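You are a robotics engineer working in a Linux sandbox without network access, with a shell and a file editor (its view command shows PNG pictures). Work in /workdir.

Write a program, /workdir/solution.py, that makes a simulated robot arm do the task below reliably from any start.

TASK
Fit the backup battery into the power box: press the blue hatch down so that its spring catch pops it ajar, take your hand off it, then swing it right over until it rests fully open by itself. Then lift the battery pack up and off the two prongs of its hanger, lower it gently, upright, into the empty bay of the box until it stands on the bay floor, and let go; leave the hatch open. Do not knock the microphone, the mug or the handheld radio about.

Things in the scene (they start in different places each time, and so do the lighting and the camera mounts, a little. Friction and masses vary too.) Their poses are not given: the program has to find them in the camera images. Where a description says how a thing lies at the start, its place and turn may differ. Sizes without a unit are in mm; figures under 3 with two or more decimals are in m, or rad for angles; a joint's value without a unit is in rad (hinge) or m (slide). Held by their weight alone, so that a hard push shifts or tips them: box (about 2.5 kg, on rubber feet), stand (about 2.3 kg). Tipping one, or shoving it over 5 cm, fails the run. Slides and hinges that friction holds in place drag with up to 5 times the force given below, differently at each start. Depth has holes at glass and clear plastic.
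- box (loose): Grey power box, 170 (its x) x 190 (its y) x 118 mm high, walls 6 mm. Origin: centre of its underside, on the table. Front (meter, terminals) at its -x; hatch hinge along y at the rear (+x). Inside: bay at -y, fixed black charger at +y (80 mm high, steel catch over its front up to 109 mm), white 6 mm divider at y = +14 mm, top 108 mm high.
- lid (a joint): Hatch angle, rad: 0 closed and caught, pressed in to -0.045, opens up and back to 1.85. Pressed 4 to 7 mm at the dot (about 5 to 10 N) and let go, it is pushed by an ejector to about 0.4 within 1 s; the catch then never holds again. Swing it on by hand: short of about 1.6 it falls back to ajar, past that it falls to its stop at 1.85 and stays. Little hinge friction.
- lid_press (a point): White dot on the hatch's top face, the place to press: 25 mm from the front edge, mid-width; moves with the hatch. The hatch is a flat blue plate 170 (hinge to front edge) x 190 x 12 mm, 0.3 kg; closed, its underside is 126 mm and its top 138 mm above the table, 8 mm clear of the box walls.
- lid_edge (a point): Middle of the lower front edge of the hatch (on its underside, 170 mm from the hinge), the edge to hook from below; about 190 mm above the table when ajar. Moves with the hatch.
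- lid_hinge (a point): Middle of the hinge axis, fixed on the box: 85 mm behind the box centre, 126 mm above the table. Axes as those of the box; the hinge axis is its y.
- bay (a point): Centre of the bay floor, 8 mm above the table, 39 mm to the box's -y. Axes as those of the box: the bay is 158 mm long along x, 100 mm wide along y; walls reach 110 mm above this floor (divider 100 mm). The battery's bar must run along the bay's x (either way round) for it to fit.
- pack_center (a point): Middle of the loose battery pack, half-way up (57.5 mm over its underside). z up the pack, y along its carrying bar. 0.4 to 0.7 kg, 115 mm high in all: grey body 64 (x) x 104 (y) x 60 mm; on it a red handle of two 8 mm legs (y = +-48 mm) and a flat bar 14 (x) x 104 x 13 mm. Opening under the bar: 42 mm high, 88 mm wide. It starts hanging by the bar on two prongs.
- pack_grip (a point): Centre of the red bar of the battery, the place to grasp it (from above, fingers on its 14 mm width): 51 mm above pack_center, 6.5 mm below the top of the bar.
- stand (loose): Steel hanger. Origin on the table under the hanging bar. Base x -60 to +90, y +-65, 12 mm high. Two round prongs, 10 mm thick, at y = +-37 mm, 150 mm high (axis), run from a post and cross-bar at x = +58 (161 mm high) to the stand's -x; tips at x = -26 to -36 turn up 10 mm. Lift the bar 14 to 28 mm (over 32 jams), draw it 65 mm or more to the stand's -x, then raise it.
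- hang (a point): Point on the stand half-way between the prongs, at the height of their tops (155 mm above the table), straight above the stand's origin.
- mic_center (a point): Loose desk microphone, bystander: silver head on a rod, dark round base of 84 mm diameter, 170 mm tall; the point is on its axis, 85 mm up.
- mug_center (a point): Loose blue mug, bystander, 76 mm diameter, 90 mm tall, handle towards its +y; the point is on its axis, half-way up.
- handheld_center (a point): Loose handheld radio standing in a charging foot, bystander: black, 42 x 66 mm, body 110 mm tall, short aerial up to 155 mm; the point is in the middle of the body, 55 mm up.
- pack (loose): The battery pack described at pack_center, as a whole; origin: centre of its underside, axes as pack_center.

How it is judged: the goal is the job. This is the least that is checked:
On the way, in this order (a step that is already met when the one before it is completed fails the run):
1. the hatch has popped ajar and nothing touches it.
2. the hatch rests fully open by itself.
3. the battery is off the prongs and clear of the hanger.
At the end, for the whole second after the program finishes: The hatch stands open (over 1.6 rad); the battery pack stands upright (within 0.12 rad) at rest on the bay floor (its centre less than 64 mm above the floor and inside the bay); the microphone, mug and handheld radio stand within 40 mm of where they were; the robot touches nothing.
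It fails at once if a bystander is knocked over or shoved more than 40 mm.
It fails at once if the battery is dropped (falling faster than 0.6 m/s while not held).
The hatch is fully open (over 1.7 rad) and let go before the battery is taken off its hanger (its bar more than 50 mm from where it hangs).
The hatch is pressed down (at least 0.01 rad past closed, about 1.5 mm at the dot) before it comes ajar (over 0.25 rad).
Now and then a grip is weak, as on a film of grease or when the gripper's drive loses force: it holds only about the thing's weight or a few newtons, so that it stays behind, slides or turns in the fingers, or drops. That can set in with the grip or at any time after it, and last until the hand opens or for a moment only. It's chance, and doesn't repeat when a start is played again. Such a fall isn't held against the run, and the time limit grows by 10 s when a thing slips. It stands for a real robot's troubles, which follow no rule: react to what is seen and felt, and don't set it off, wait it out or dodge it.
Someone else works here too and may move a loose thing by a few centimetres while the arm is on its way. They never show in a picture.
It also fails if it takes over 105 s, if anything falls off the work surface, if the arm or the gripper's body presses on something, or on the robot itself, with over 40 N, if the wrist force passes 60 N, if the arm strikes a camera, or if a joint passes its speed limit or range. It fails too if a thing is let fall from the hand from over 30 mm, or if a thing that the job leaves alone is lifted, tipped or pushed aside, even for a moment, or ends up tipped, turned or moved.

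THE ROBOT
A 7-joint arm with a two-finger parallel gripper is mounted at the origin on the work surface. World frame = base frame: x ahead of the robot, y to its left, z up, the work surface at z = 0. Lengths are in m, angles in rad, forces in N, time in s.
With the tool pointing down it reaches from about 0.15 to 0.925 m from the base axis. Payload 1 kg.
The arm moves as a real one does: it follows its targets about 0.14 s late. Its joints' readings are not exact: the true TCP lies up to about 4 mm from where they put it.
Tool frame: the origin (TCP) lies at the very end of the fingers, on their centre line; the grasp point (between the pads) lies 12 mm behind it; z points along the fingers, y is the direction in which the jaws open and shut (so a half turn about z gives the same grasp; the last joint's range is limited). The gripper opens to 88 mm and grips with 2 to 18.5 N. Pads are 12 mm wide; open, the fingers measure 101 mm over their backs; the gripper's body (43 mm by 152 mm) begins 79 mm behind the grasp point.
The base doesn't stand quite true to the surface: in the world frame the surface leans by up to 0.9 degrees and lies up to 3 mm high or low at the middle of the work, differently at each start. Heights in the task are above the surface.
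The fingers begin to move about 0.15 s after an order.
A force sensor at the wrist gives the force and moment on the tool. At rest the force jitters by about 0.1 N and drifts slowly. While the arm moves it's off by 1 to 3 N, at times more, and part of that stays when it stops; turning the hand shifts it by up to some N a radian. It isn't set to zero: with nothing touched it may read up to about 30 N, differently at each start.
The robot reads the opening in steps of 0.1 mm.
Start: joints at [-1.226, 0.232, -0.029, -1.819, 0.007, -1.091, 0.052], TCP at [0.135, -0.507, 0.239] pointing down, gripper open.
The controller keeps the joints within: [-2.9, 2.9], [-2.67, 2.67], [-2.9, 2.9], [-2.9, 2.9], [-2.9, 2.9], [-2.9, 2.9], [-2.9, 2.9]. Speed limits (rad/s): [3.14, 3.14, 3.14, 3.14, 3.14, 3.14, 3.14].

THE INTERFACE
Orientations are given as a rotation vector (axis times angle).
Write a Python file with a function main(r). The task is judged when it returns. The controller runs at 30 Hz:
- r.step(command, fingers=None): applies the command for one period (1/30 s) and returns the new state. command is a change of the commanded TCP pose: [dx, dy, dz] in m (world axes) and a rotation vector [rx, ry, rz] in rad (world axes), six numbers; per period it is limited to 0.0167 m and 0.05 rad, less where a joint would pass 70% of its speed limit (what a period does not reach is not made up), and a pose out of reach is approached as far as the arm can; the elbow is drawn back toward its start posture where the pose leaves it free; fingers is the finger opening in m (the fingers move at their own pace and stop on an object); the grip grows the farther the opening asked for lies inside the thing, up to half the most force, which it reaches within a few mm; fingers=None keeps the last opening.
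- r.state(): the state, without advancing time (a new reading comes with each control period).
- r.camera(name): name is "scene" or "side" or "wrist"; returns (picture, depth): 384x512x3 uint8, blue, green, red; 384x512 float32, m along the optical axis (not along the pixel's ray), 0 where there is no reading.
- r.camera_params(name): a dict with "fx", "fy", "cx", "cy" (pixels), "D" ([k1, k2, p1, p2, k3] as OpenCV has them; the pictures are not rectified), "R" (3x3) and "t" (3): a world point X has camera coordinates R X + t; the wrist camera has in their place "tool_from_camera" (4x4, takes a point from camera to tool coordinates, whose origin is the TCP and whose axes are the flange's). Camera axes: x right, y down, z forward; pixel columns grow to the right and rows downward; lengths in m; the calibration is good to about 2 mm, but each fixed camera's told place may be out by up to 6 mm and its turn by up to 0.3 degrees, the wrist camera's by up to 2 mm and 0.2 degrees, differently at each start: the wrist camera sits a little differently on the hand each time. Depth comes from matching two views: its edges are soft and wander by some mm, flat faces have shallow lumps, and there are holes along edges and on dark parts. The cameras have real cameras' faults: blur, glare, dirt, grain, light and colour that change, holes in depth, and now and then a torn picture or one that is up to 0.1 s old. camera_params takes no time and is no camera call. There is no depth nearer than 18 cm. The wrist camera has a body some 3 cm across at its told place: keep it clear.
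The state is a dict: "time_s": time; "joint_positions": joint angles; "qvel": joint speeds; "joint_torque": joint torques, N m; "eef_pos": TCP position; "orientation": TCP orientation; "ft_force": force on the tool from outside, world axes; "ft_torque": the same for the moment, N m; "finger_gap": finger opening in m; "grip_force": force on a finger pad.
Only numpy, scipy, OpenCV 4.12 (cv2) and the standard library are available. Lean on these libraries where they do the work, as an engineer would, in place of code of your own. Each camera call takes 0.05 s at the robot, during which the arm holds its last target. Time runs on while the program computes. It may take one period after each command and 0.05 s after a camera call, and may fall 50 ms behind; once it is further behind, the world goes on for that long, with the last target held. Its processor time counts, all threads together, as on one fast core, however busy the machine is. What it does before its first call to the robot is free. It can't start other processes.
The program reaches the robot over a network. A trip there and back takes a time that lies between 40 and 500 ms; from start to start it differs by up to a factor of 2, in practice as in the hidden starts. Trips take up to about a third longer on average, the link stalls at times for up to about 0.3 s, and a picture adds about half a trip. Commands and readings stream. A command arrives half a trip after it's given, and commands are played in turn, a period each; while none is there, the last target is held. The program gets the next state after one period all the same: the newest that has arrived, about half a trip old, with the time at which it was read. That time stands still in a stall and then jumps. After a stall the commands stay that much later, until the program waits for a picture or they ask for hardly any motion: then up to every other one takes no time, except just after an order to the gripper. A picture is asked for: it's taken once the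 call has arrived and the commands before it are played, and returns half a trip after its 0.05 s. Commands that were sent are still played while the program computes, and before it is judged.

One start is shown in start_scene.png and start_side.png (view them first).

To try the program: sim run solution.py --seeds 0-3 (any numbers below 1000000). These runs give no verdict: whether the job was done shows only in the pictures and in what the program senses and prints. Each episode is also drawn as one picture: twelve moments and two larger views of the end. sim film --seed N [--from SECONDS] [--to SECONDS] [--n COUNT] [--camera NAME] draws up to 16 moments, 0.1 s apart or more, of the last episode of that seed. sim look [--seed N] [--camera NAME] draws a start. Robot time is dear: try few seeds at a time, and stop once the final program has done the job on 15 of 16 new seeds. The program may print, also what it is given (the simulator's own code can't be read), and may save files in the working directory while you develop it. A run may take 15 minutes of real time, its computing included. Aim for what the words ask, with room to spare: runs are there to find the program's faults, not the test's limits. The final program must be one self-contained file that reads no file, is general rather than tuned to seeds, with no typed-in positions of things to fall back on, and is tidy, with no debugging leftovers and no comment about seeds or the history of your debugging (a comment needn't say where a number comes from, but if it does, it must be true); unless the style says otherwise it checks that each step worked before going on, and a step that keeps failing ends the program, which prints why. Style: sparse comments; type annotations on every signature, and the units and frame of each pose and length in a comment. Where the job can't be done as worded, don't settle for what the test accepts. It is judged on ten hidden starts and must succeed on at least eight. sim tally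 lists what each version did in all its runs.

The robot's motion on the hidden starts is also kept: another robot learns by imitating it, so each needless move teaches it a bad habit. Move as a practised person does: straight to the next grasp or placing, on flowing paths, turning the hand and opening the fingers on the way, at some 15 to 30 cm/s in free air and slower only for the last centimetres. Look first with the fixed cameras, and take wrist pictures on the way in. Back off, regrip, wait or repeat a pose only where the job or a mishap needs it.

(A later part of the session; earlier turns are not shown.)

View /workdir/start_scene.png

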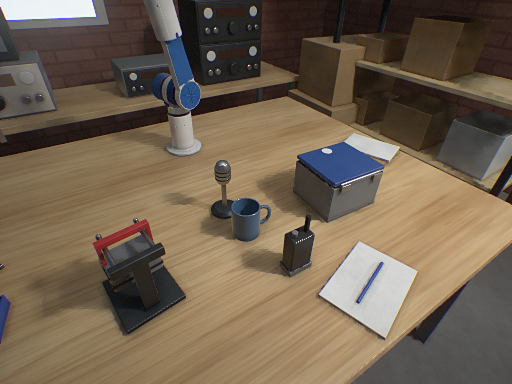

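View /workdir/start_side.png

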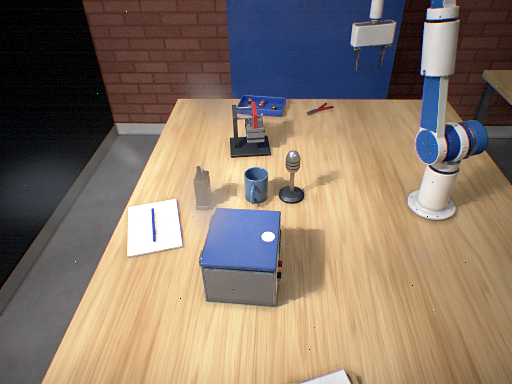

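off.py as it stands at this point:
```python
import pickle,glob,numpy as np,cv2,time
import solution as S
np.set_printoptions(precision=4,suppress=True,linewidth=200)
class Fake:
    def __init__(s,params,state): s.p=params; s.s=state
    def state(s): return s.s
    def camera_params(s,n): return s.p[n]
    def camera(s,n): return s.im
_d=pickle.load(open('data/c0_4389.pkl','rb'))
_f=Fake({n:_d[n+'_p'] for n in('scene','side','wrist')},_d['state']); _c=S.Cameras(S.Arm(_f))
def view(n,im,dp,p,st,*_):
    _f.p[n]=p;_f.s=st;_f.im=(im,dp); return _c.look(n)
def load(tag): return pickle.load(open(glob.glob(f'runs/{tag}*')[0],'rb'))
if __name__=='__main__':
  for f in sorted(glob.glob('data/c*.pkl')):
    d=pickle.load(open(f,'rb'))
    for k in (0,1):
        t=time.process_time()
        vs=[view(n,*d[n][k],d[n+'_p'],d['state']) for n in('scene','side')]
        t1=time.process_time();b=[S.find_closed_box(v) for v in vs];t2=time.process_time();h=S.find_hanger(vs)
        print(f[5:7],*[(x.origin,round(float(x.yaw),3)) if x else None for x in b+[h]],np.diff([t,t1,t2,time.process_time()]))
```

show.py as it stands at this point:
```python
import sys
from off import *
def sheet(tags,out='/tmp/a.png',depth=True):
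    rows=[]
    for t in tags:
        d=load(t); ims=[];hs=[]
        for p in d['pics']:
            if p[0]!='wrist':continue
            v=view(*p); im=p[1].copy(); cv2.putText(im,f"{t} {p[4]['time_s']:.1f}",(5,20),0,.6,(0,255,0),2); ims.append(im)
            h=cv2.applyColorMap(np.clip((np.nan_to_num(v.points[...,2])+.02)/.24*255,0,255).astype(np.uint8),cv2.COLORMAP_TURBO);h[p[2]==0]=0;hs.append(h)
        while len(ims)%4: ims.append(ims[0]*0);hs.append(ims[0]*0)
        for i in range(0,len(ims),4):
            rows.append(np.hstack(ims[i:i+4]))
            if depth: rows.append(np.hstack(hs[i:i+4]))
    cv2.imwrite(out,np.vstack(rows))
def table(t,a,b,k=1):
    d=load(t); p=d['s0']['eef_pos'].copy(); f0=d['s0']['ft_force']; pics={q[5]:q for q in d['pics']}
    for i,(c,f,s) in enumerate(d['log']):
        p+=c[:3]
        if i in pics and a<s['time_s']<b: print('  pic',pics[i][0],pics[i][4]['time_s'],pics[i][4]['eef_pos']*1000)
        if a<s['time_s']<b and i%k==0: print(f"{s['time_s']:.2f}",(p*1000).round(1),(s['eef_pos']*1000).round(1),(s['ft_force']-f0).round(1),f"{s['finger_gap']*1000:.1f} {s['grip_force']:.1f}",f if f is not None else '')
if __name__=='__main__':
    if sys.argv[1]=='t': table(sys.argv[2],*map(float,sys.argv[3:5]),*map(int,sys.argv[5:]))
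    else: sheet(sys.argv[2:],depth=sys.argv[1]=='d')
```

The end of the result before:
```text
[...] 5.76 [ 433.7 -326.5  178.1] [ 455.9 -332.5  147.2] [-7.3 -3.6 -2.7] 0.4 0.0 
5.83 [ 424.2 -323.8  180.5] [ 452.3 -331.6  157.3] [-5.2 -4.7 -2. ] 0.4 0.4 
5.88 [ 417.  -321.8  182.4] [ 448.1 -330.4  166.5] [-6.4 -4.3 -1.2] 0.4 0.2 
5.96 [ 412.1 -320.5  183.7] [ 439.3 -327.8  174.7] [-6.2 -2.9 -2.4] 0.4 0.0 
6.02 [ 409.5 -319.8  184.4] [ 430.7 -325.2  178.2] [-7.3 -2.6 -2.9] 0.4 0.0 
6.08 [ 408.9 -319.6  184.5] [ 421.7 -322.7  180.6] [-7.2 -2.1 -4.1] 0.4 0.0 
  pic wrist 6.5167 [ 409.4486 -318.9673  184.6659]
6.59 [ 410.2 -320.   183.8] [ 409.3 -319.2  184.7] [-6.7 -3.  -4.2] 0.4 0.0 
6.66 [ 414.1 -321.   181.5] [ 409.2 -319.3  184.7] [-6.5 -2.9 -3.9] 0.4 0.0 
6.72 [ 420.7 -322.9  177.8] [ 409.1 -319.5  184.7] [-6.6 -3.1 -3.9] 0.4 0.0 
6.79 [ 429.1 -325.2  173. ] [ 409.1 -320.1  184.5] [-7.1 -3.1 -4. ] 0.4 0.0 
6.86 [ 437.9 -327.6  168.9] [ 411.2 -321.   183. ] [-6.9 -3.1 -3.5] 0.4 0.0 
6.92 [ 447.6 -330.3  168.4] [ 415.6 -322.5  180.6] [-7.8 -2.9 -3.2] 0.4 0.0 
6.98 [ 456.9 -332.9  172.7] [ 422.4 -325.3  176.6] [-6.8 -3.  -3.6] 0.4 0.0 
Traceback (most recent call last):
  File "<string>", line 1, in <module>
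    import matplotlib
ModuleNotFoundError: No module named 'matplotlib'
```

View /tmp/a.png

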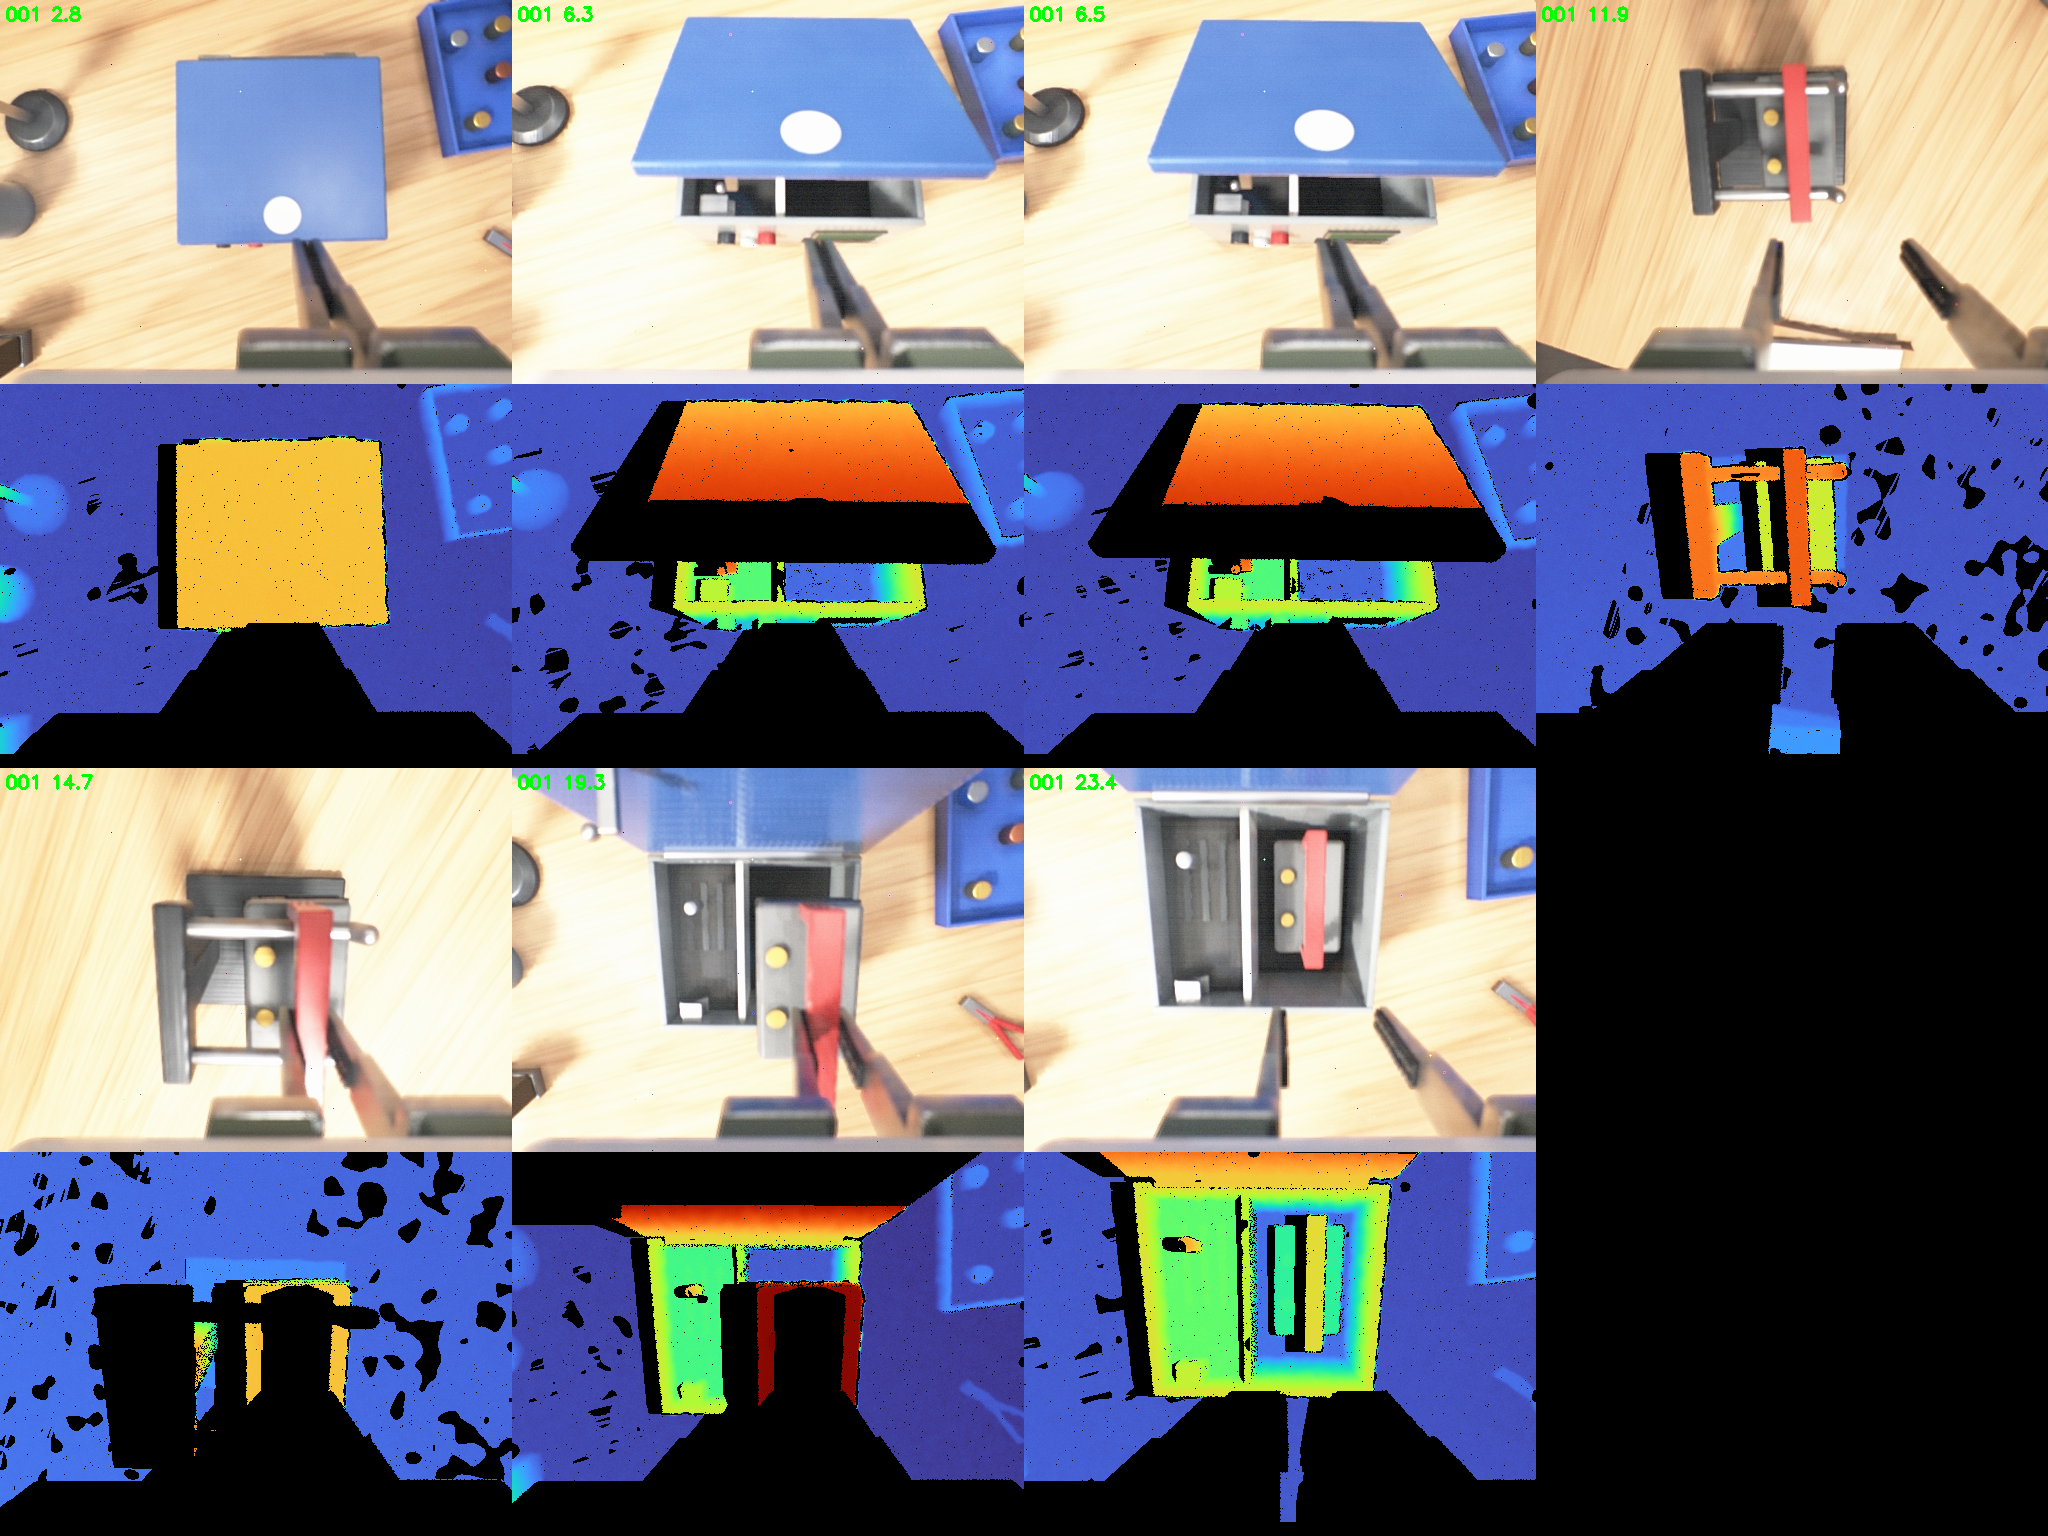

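```bash
cd /workdir; cat > t.py <<'E'
from off import *
for t in ('000','001'):
    d=load(t); box=S.find_closed_box(view(*d['pics'][2]))
    for p in d['pics']:
        v=view(*p); P=box.local(v.points[v.blue()]); out,up=.085-P[:,0],P[:,2]-.126; r=np.hypot(out,up)
        m=(abs(P[:,1])<.08)&(r>.04)&(r<.16)&(up>-.005)
        if m.sum()<50: continue
        Q=np.c_[out,up][m]; c=Q.mean(0); u=np.linalg.svd(Q-c,full_matrices=False)[2][0]; u*=np.sign(u@c)
        print(t,p[0],p[4]['time_s'],m.sum(),'ang',np.arctan2(u[1],u[0]).round(3),'off',(u[0]*c[1]-u[1]*c[0]).round(4),S.hatch_angle(v,box))
E
python3 t.py; python3 show.py t 001 7 9.3 3;  python3 show.py t 001 13 23 3; python3 show.py t 000 4.3 6.3 2
```

```bash
cd /workdir; sim film --seed 0 --from 5.3 --to 9.8 --n 16 --camera side
```

```text
000 scene 0.225 3212 ang 0.007 off 0.0115 0.001880422549633956
000 side 0.45 812 ang 0.001 off 0.0096 -0.02278651807400725
000 wrist 3.3 23786 ang 0.019 off 0.0104 0.005014756681778407
000 wrist 6.8333 19461 ang 0.38 off 0.0092 0.3539789097499111
000 wrist 7.0583 19304 ang 0.395 off 0.0063 0.3418797505085771
000 wrist 18.475 4867 ang 0.358 off 0.0588 1.6691447988214432
000 wrist 22.575 51 ang 0.028 off 0.0397 None
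001 scene 0.2333 3038 ang 0.009 off 0.0183 0.07184210995200346
001 side 0.45 692 ang -0.046 off 0.0137 -0.03393840350645298
001 wrist 2.75 22561 ang 0.01 off 0.0112 0.0027096996411597046
001 wrist 6.3083 19746 ang 0.37 off 0.0111 0.362356143256232
001 wrist 6.5167 19336 ang 0.384 off 0.0085 0.35138435857606104
001 scene 12.125 840 ang 1.718 off 0.0127 1.724719021300303
001 side 12.3417 557 ang 1.784 off -0.0057 1.7298035548189996
001 wrist 19.3167 4227 ang 1.49 off 0.0109 1.69942520147707
7.06 [ 465.4 -335.2  180.7] [ 431.7 -327.9  171.6] [-7.2 -3.2 -3.7] 0.4 0.0 
7.15 [ 476.6 -338.3  194.4] [ 445.2 -330.   169.1] [-6.3 -2.3 -3.4] 0.4 0.0 
7.25 [ 486.2 -341.   209.4] [ 454.3 -331.8  172.1] [-19.7   1.4  -2.1] 0.4 4.8 
7.35 [ 497.  -344.   223.5] [ 465.  -335.3  183. ] [-15.3  -0.1  -0.8] 0.4 3.6 
7.46 [ 509.4 -347.4  236.1] [ 478.8 -339.7  199.3] [-10.9  -1.4  -3.3] 0.4 1.8 
7.55 [ 523.1 -351.2  247. ] [ 490.5 -343.2  213.7] [-7.2 -3.9 -6.4] 0.4 1.0 
7.66 [ 538.1 -355.4  256.1] [ 504.2 -346.   229.1] [-8.2 -3.9 -6.4] 0.4 0.9 
7.76 [ 554.  -359.8  263.2] [ 517.5 -349.4  240.8] [-8.  -3.  -5.7] 0.4 0.9 
7.85 [ 570.7 -364.4  268.2] [ 530.5 -352.9  249.3] [-7.4 -3.4 -6.4] 0.4 1.1 
7.96 [ 587.8 -369.2  271.1] [ 547.2 -357.6  257.7] [-8.4 -3.1 -6.4] 0.4 1.0 
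8.05 [ 603.9 -373.6  271.7] [ 562.3 -361.8  263.2] [-8.4 -2.6 -6.7] 0.4 0.9 
8.15 [ 613.8 -376.4  271.7] [ 579.2 -366.6  267.3] [-9.1 -3.5 -5.7] 0.4 0.8 
8.26 [ 617.  -377.2  271.6] [ 597.  -371.9  269.3] [-6.8 -3.1 -5.1] 0.4 0.6 
8.36 [ 613.8 -376.4  272.1] [ 609.1 -375.8  269.9] [-7.4 -4.2 -4.6] 0.4 0.3 
8.45 [ 604.1 -373.7  273.6] [ 614.8 -377.4  270.8] [-7.2 -3.1 -4. ] 0.4 0.2 
8.56 [ 588.  -369.2  276.1] [ 614.7 -377.   271.5] [-6.4 -3.4 -4.1] 3.5 0.0 
8.66 [ 565.6 -362.7  279.5] [ 609.1 -373.4  273.2] [-6.3 -4.4 -4.8] 19.3 0.0 
8.75 [ 541.5 -351.2  282.8] [ 596.6 -368.9  275.2] [-5.4 -2.8 -3.7] 36.1 0.0 
8.86 [ 521.9 -333.3  284.9] [ 574.2 -363.4  278.7] [-7.5 -3.2 -5.2] 55.0 0.0 
8.96 [ 509.7 -309.7  285.2] [ 550.  -355.4  282.5] [-7.6 -4.7 -3.5] 59.4 0.0 
9.05 [ 505.5 -283.3  284. ] [ 530.4 -342.1  285.1] [-8.4 -4.3 -2.7] 59.9 0.0 
9.16 [ 506.6 -256.7  281.8] [ 514.1 -319.2  286.5] [-6.8 -3.  -2.6] 60.0 0.0 
9.26 [ 508.4 -230.   279.4] [ 506.9 -294.1  285.9] [-6.8 -2.6 -2.5] 60.0 0.0 
13.01 [585.4 329.8 161.9] [581.7 335.4 191.6] [-1.1 -1.1  0.2] 45.0 0.0 
13.10 [585.4 329.8 153.4] [584.8 330.9 178. ] [-1.4  0.9 -0.7] 45.0 0.0 
13.20 [585.4 329.8 151.3] [585.7 329.2 166.5] [-1.9  0.2  0.4] 45.0 0.0 
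13.31 [585.4 329.8 151.3] [585.6 329.  156.9] [-1.8  0.1 -0.5] 45.0 0.0 
13.41 [585.4 329.8 151.3] [585.3 329.2 152.5] [-2.   0.4 -0.2] 45.0 0.0 
13.50 [585.4 329.8 151.3] [585.3 329.5 151.9] [-2.2  0.5  0. ] 42.9 0.0 
13.60 [585.4 329.8 151.3] [585.1 329.5 151.8] [-2.3  0.4  0. ] 27.7 0.0 
13.71 [585.4 329.8 151.3] [584.7 329.4 151.5] [-2.   0.2  0.9] 13.9 9.2 
13.81 [585.4 329.8 151.3] [584.7 329.4 151.5] [-2.7  0.1  0.8] 13.9 9.2 
13.90 [585.4 329.8 151.3] [584.7 329.4 151.5] [-3.1 -0.2  1.2] 13.9 9.2 
14.00 [585.4 329.8 151.3] [584.8 329.4 151.5] [-3.3 -0.3  1.3] 13.9 9.2 
14.10 [585.4 329.8 151.3] [584.8 329.4 151.5] [-3.7 -0.3  1.6] 13.9 9.2 
14.20 [585.4 329.8 154.8] [584.9 329.5 151.5] [-3.5 -0.3  1.2] 13.9 9.2 
14.31 [585.4 329.8 162.7] [585.1 329.6 151.6] [-3.2 -0.3 -0.1] 13.9 9.2 
14.41 [585.4 329.8 170.1] [584.7 329.4 151.9] [-1.2  0.2 -5.7] 13.9 9.2 
14.51 [585.4 329.8 172.3] [583.4 328.8 155.8] [-2.1  0.2 -5.3] 13.9 9.2 
  pic wrist 14.7333 [585.8301 329.7849 171.5932]
14.83 [582.2 328.2 172.3] [585.4 329.6 172.2] [-1.9 -0.  -5.6] 13.9 9.2 
14.93 [573.9 324.  172.3] [585.3 329.6 172.3] [-1.5 -0.2 -5.9] 13.9 9.2 
15.03 [565.  319.4 172.3] [584.1 329.  173.1] [-1.   0.1 -5.3] 13.9 9.2 
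15.12 [556.1 314.9 172.3] [578.  326.1 173.1] [-2.1  0.6 -5.3] 13.9 9.2 
15.23 [547.2 310.4 172.3] [567.7 321.2 172.8] [-1.5  0.5 -5.9] 13.9 9.2 
15.32 [538.3 305.8 172.3] [559.5 317.  172.9] [-2.6  0.6 -6. ] 13.9 9.2 
15.43 [529.4 301.3 172.3] [550. 312. 173.] [-1.5  0.2 -5.6] 13.9 9.2 
15.53 [520.3 296.7 173. ] [541.9 307.8 173. ] [-2.1  0.1 -5.7] 13.9 9.2 
15.62 [514.5 293.7 180.2] [533.1 303.2 172.9] [-0.6  0.6 -5.3] 13.9 9.2 
15.72 [514.1 293.5 195.6] [524.  298.5 173.2] [-1.   0.4 -5.5] 13.9 9.2 
15.83 [514.1 293.5 218. ] [515.8 294.2 178. ] [-2.   0.4 -6.2] 13.9 9.2 
15.93 [514.1 293.5 245.6] [512.8 292.6 190. ] [-2.1  0.2 -6.8] 13.9 9.2 
16.02 [514.1 293.2 269.4] [512.9 292.7 207.8] [-1.5 -0.6 -6.1] 13.9 9.2 
16.12 [513.9 287.  284.9] [513.3 292.9 233.2] [-1.4  0.2 -6. ] 13.9 9.2 
16.23 [513.4 273.4 292.4] [514.  293.3 259. ] [-1.1  0.1 -5.2] 13.9 9.2 
16.33 [512.6 251.6 293.1] [513.5 290.8 279.7] [-1.6  1.2 -4.4] 13.9 9.2 
16.40 [511.6 224.8 292.9] [513.  284.7 287.4] [-3.3  0.4 -4.6] 13.9 9.2 
16.53 [510.7 197.8 292.8] [513.2 261.6 294.2] [-2.7  1.5 -4.4] 13.9 9.2 
16.62 [509.7 170.8 292.6] [512.4 245.1 294.5] [-2.2 -0.3 -6. ] 13.9 9.2 
16.73 [508.8 143.7 292.5] [511.4 226.4 294.1] [-2.6  2.8 -4.9] 13.9 9.3 
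16.83 [507.8 116.7 292.3] [510.6 200.  294. ] [-2.4  0.7 -5.2] 13.9 9.2 
16.93 [506.8  89.7 292.2] [509.7 172.5 294. ] [-2.1 -0.8 -5.8] 13.9 9.3 
17.02 [505.9  62.7 292. ] [508.9 147.7 293.9] [-3.8  0.5 -4. ] 13.9 9.2 
17.12 [504.9  35.7 291.9] [508.  120.7 293.8] [-4.2  0.8 -3.2] 13.9 9.3 
17.23 [503.9   8.7 291.7] [507.   91.4 293.6] [-3.5 -0.7 -5.5] 13.9 9.2 
17.32 [503.  -18.4 291.6] [506.1  66.6 293.5] [-5.1  0.4 -5.6] 13.9 9.2 
17.43 [502.  -45.4 291.4] [505.2  39.6 293.4] [-5.3  0.3 -6.7] 13.9 9.2 
17.53 [501.1 -72.4 291.3] [504.2  10.4 293.2] [-4.3  0.8 -7.7] 13.9 9.2 
17.63 [500.1 -99.4 291.1] [503.1 -16.6 293.3] [-4.7  1.2 -6.4] 13.9 9.2 
17.73 [ 499.1 -126.4  291. ] [501.1 -43.6 293.1] [-6.4 -0.  -5.8] 13.9 9.3 
17.82 [ 498.2 -153.4  290.8] [500.  -68.3 292.8] [-4.8 -0.8 -5.2] 13.9 9.2 
17.93 [ 497.2 -180.4  290.7] [499.4 -95.2 292.8] [-5.8  0.5 -4.9] 13.9 9.2 
18.02 [ 496.2 -207.5  290.5] [ 498.5 -122.2  292.7] [-7.2 -1.  -6. ] 13.9 9.2 
18.13 [ 495.3 -234.5  290.4] [ 497.5 -151.3  292.5] [-7.8 -1.2 -5.8] 13.9 9.2 
18.23 [ 494.3 -261.5  290.2] [ 496.6 -178.3  292.4] [-7.5 -2.7 -6.2] 13.9 9.2 
18.33 [ 493.3 -288.5  290. ] [ 495.7 -205.2  292.2] [-6.4 -1.5 -4.1] 13.9 9.2 
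18.43 [ 492.4 -315.5  289.9] [ 494.9 -229.9  292.1] [-8.1 -0.9 -4.5] 13.9 9.2 
18.53 [ 491.4 -342.5  289.7] [ 493.6 -259.6  292. ] [-8.  -1.6 -4.4] 13.9 9.2 
18.63 [ 492.3 -364.6  285.2] [ 491.9 -287.6  292. ] [-8.  -1.1 -6. ] 13.9 9.2 
18.73 [ 496.  -378.7  273.4] [ 490.9 -314.6  291.9] [-7.7 -1.9 -4.8] 13.9 9.2 
18.82 [ 500.8 -384.7  259.7] [ 490.3 -339.   291.4] [-8.4 -0.2 -5. ] 13.9 9.2 
18.93 [ 503.7 -386.3  251.5] [ 490.8 -362.1  287.5] [-7.6 -3.3 -4.7] 13.9 9.2 
19.02 [ 504.4 -386.5  249.5] [ 493.8 -377.4  276.9] [-8.6 -3.9 -5.2] 13.9 9.2 
  pic wrist 19.3167 [ 504.8741 -385.536   251.3208]
19.42 [ 505.1 -386.7  246.1] [ 504.9 -386.   250.9] [-8.4 -2.8 -5.5] 13.9 9.2 
19.52 [ 507.1 -387.3  235.8] [ 504.8 -386.4  250.8] [-8.3 -2.6 -5.1] 13.9 9.2 
19.62 [ 509.2 -387.8  219.1] [ 505.3 -386.9  248.5] [-8.1 -2.3 -4.8] 13.9 9.2 
19.72 [ 509.3 -387.9  203.8] [ 507.  -387.5  240.4] [-9.  -2.8 -4.5] 13.9 9.2 
19.82 [ 509.3 -387.9  188.8] [ 509.  -387.9  225.5] [-8.5 -3.4 -4.7] 13.9 9.3 
19.92 [ 509.3 -387.9  173.8] [ 509.  -387.6  208.7] [-8.4 -3.3 -5.4] 13.9 9.2 
20.02 [ 509.3 -387.9  158.8] [ 508.9 -387.7  193.5] [-8.4 -2.5 -6.3] 13.9 9.2 
20.11 [ 509.3 -387.9  143.8] [ 509.1 -388.   180.2] [-7.4 -3.8 -5.3] 13.9 9.2 
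20.21 [ 509.3 -387.9  128.8] [ 509.2 -388.1  165.4] [-8.9 -2.7 -4.9] 13.9 9.2 
20.32 [ 509.3 -387.9  118.2] [ 509.3 -388.   149.2] [-7.6 -2.5 -5.4] 13.9 9.2 
20.42 [ 509.3 -387.9  114.6] [ 509.3 -388.   134.4] [-7.8 -2.4 -5.7] 13.9 9.2 
20.51 [ 509.3 -387.9  113.9] [ 508.9 -387.7  122.8] [-8.7 -2.8 -6.3] 13.9 9.2 
20.62 [ 509.3 -387.9  112.7] [ 508.7 -387.6  115.9] [-7.9 -2.5 -6.2] 13.9 9.2 
20.72 [ 509.3 -387.9  110.7] [ 509.3 -388.1  114.8] [-8.1 -2.7 -5.6] 13.9 9.2 
20.81 [ 509.3 -387.9  108.7] [ 509.6 -388.4  114.3] [-8.5 -2.6 -5.1] 13.9 9.2 
20.92 [ 509.3 -387.9  106.7] [ 509.5 -388.2  112.4] [-8.7 -2.7 -5.8] 13.9 9.2 
21.02 [ 509.3 -387.9  104.7] [ 509.3 -388.1  110.1] [-8.4 -2.4 -5.3] 13.9 9.2 
21.11 [ 509.3 -387.9  102.7] [ 509.3 -388.   108.1] [-7.8 -2.6 -5. ] 13.9 9.2 
21.22 [ 509.3 -387.9  100.7] [ 509.2 -388.   105.8] [-7.7 -2.8 -4.9] 13.9 9.2 
21.32 [ 509.3 -387.9   98.9] [ 509.2 -388.   103.8] [-8.5 -2.1 -5.6] 13.9 9.2 
21.42 [ 509.3 -387.9   97.9] [ 509.1 -388.2  102.1] [-9.  -1.8 -2.3] 13.9 9.3 
21.52 [ 509.3 -387.9   97.5] [ 509.7 -388.8  101.5] [-9.7 -1.3  2.2] 13.9 9.3 
21.62 [ 509.3 -387.9   97.5] [ 510.2 -389.3  101.4] [-10.1  -0.8   4.8] 13.9 9.3 
21.72 [ 509.3 -387.9   97.5] [ 510.5 -389.5  101.4] [-10.5  -0.3   8. ] 13.9 9.3 0.045
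21.82 [ 509.3 -387.9   97.5] [ 510.6 -389.6  101.4] [-10.7   0.1   9.6] 13.9 9.3 
21.92 [ 509.3 -387.9   97.5] [ 510.7 -389.7  101.3] [-11.2   0.3  11.4] 13.9 9.3 
22.02 [ 509.3 -387.9   97.5] [ 510.7 -389.2   99.7] [-8.1 -2.4 -0.5] 21.5 0.0 
22.11 [ 509.3 -387.9   97.5] [ 510.  -388.5   98.5] [-8.1 -2.7 -0.1] 37.1 0.0 
22.22 [ 509.3 -387.9   97.5] [ 509.7 -388.3   98.2] [-8.1 -2.7 -0. ] 44.2 0.0 
22.31 [ 509.3 -387.9   98.1] [ 509.6 -388.3   97.9] [-8.2 -2.5 -0.1] 44.8 0.0 
22.41 [ 509.3 -387.9  103.8] [ 509.4 -388.1   97.7] [-8.  -2.5 -0.1] 44.9 0.0 
22.52 [ 509.3 -387.9  116.6] [ 509.1 -387.9   97.6] [-8.1 -2.1  0.1] 45.0 0.0 
22.61 [ 509.  -387.8  136.4] [ 507.8 -387.    99.6] [-9.3 -2.7 -0. ] 45.0 0.0 
22.72 [ 503.  -386.1  162. ] [ 507.6 -386.9  110.6] [-8.2 -2.8 -0.3] 45.0 0.0 
22.82 [ 488.8 -382.2  185. ] [ 508.2 -387.3  129. ] [-7.3 -2.  -0.7] 45.0 0.0 
22.92 [ 475.5 -378.5  201.5] [ 504.8 -386.4  152.5] [-8.3 -2.4  1.1] 45.0 0.0 
4.37 [ 534.1 -252.5  146. ] [ 534.3 -253.1  149.5] [-0.5  8.1  1.7] 0.4 0.0 
4.43 [ 534.1 -252.5  145. ] [ 534.4 -253.2  149.1] [-0.6  8.1  1.4] 0.4 0.0 
4.50 [ 534.1 -252.5  144. ] [ 534.5 -253.2  148.5] [-0.5  8.2  1.7] 0.4 0.0 
4.57 [ 534.1 -252.5  143. ] [ 534.5 -253.3  147.7] [-0.3  8.1  1.4] 0.4 0.0 
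4.63 [ 534.1 -252.5  142. ] [ 534.4 -253.2  146.6] [-0.   8.2  1.4] 0.4 0.0 
4.70 [ 534.1 -252.5  141. ] [ 534.3 -253.1  145.4] [-0.5  7.7  1.2] 0.4 0.0 
4.77 [ 534.1 -252.5  140. ] [ 534.2 -253.1  144.3] [-0.4  8.3  1.5] 0.4 0.0 
4.83 [ 534.1 -252.5  139. ] [ 534.2 -253.1  143.2] [-0.4  8.2  1.7] 0.4 0.0 
4.90 [ 534.1 -252.5  138. ] [ 534.2 -253.1  142.2] [-0.5  8.1  1.8] 0.4 0.0 
4.97 [ 534.1 -252.5  137. ] [ 534.2 -253.1  141.1] [-0.6  7.6  1.5] 0.4 0.0 
5.03 [ 534.1 -252.5  136. ] [ 534.2 -253.   140.1] [-0.5  7.9  1.7] 0.4 0.0 
5.10 [ 534.1 -252.5  135. ] [ 534.2 -253.   139.1] [-0.4  8.4  1.3] 0.4 0.0 
5.17 [ 534.1 -252.5  134. ] [ 534.2 -253.1  138.3] [-1.2  8.5  3.9] 0.4 1.1 
5.23 [ 534.1 -252.5  133. ] [ 534.3 -253.1  137.6] [-1.8  9.3  4.5] 0.4 1.4 
5.30 [ 534.1 -252.5  132.2] [ 534.2 -253.2  136.6] [-2.1  8.6  4.6] 0.4 1.4 
5.37 [ 534.1 -252.5  131.7] [ 534.1 -253.2  135.6] [-2.6  8.8  6.1] 0.4 2.2 
5.43 [ 534.1 -252.5  131.2] [ 534.1 -253.2  134.7] [-3.1  8.9  6.5] 0.4 2.5 
5.50 [ 534.1 -252.5  131. ] [ 534.  -253.2  133.7] [-3.4  8.7  6.6] 0.4 2.5 
5.57 [ 534.1 -252.5  131. ] [ 533.9 -253.2  132.9] [-2.9  9.2  6.8] 0.4 2.5 
5.63 [ 534.1 -252.5  131. ] [ 533.9 -253.3  132.2] [-3.4  9.1  6.5] 0.4 2.5 
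5.70 [ 534.1 -252.5  131. ] [ 533.8 -253.3  131.7] [-3.6  8.7  6.1] 0.4 2.4 
5.77 [ 534.1 -252.5  131. ] [ 533.8 -253.2  131.3] [-3.6  8.7  6.2] 0.4 2.4 
5.83 [ 533.9 -252.6  131.5] [ 533.8 -253.2  131.2] [-3.   8.2  6.2] 0.4 2.3 
5.90 [ 533.1 -252.8  133.9] [ 533.7 -253.2  131.1] [-2.6  8.   6.3] 0.4 2.4 
5.97 [ 531.3 -253.4  139.2] [ 533.7 -253.2  131.1] [-2.9  8.   6.2] 0.4 2.3 
6.03 [ 528.7 -254.3  147.2] [ 533.7 -253.2  131.1] [-2.6  7.6  5.9] 0.4 2.1 
6.10 [ 525.2 -255.4  157.7] [ 533.7 -253.   131.6] [-1.9  7.3  3. ] 0.4 0.9 
6.17 [ 519.5 -257.2  168.4] [ 533.5 -253.3  134.8] [1.  8.1 2.3] 0.4 0.6 
6.23 [ 511.4 -259.9  175.4] [ 532.1 -253.5  141. ] [0.2 9.2 2.2] 0.4 0.4
```

```text
picture: /workdir/pics/part_0_0.png
```

View /workdir/pics/part_0_0.png

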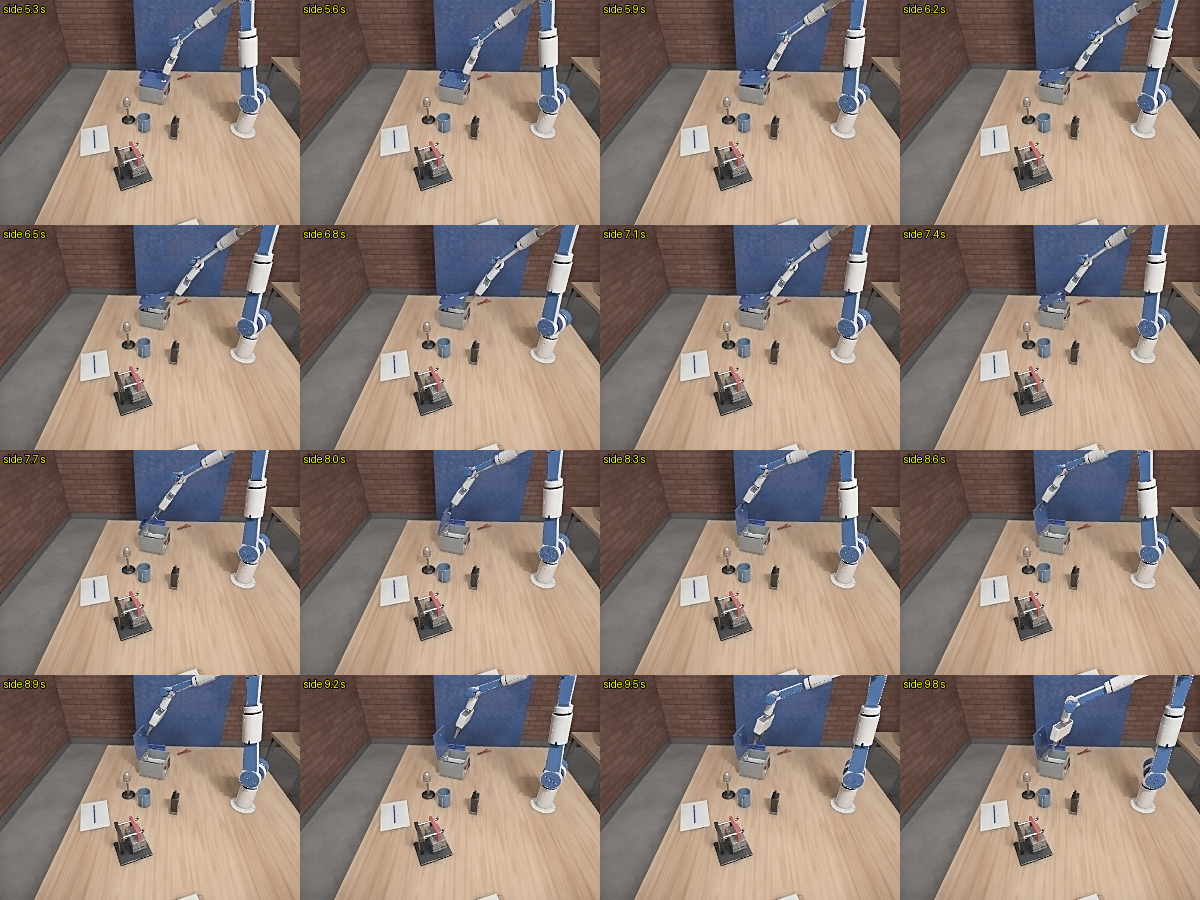

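```bash
cd /workdir; cat > t.py <<'E'
from off import *
from scipy.spatial.transform import Rotation
def proj(X,p,st):
    if 'R' in p: R,t=p['R'],p['t']
    else:
        T=np.eye(4);T[:3,:3]=Rotation.from_rotvec(st['orientation']).as_matrix();T[:3,3]=st['eef_pos'];T=np.linalg.inv(T@p['tool_from_camera']);R,t=T[:3,:3],T[:3,3]
    return cv2.projectPoints(X,cv2.Rodrigues(R)[0],t,np.array([[p['fx'],0,p['cx']],[0,p['fy'],p['cy']],[0,0,1]]),p['D'])[0][:,0]
if __name__=='__main__':
  o=[]
  for t in ('000','001'):
    d=load(t); box=S.find_closed_box(view(*d['pics'][2])); row=[]
    for k in (6,7,9):
        p=d['pics'][k]; im=cv2.resize(p[1],None,fx=3,fy=3,interpolation=cv2.INTER_CUBIC)
        for a,c in ((1.72,(0,0,255)),(1.85,(0,255,0))):
            th=.012*(k==6);L=.17 if k<9 else .1
            X=box.world([[.085-r*np.cos(a)+th*np.sin(a),y,.126+r*np.sin(a)+th*np.cos(a)] for r,y in((0,-.095),(L,-.095),(L,.095),(0,.095))])
            q=proj(X,p[3],p[4])*3+1; cv2.polylines(im,[q.astype(np.int32)],True,c,1)
        u,v=np.clip(q.mean(0).astype(int),[300,300],[1236,852]); row.append(im[v-300:v+300,u-300:u+300] if k<9 else cv2.resize(im,(800,600)))
    o.append(np.hstack(row))
  cv2.imwrite('/tmp/a.png',np.vstack(o))
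E
python3 t.py
```

View /tmp/a.png

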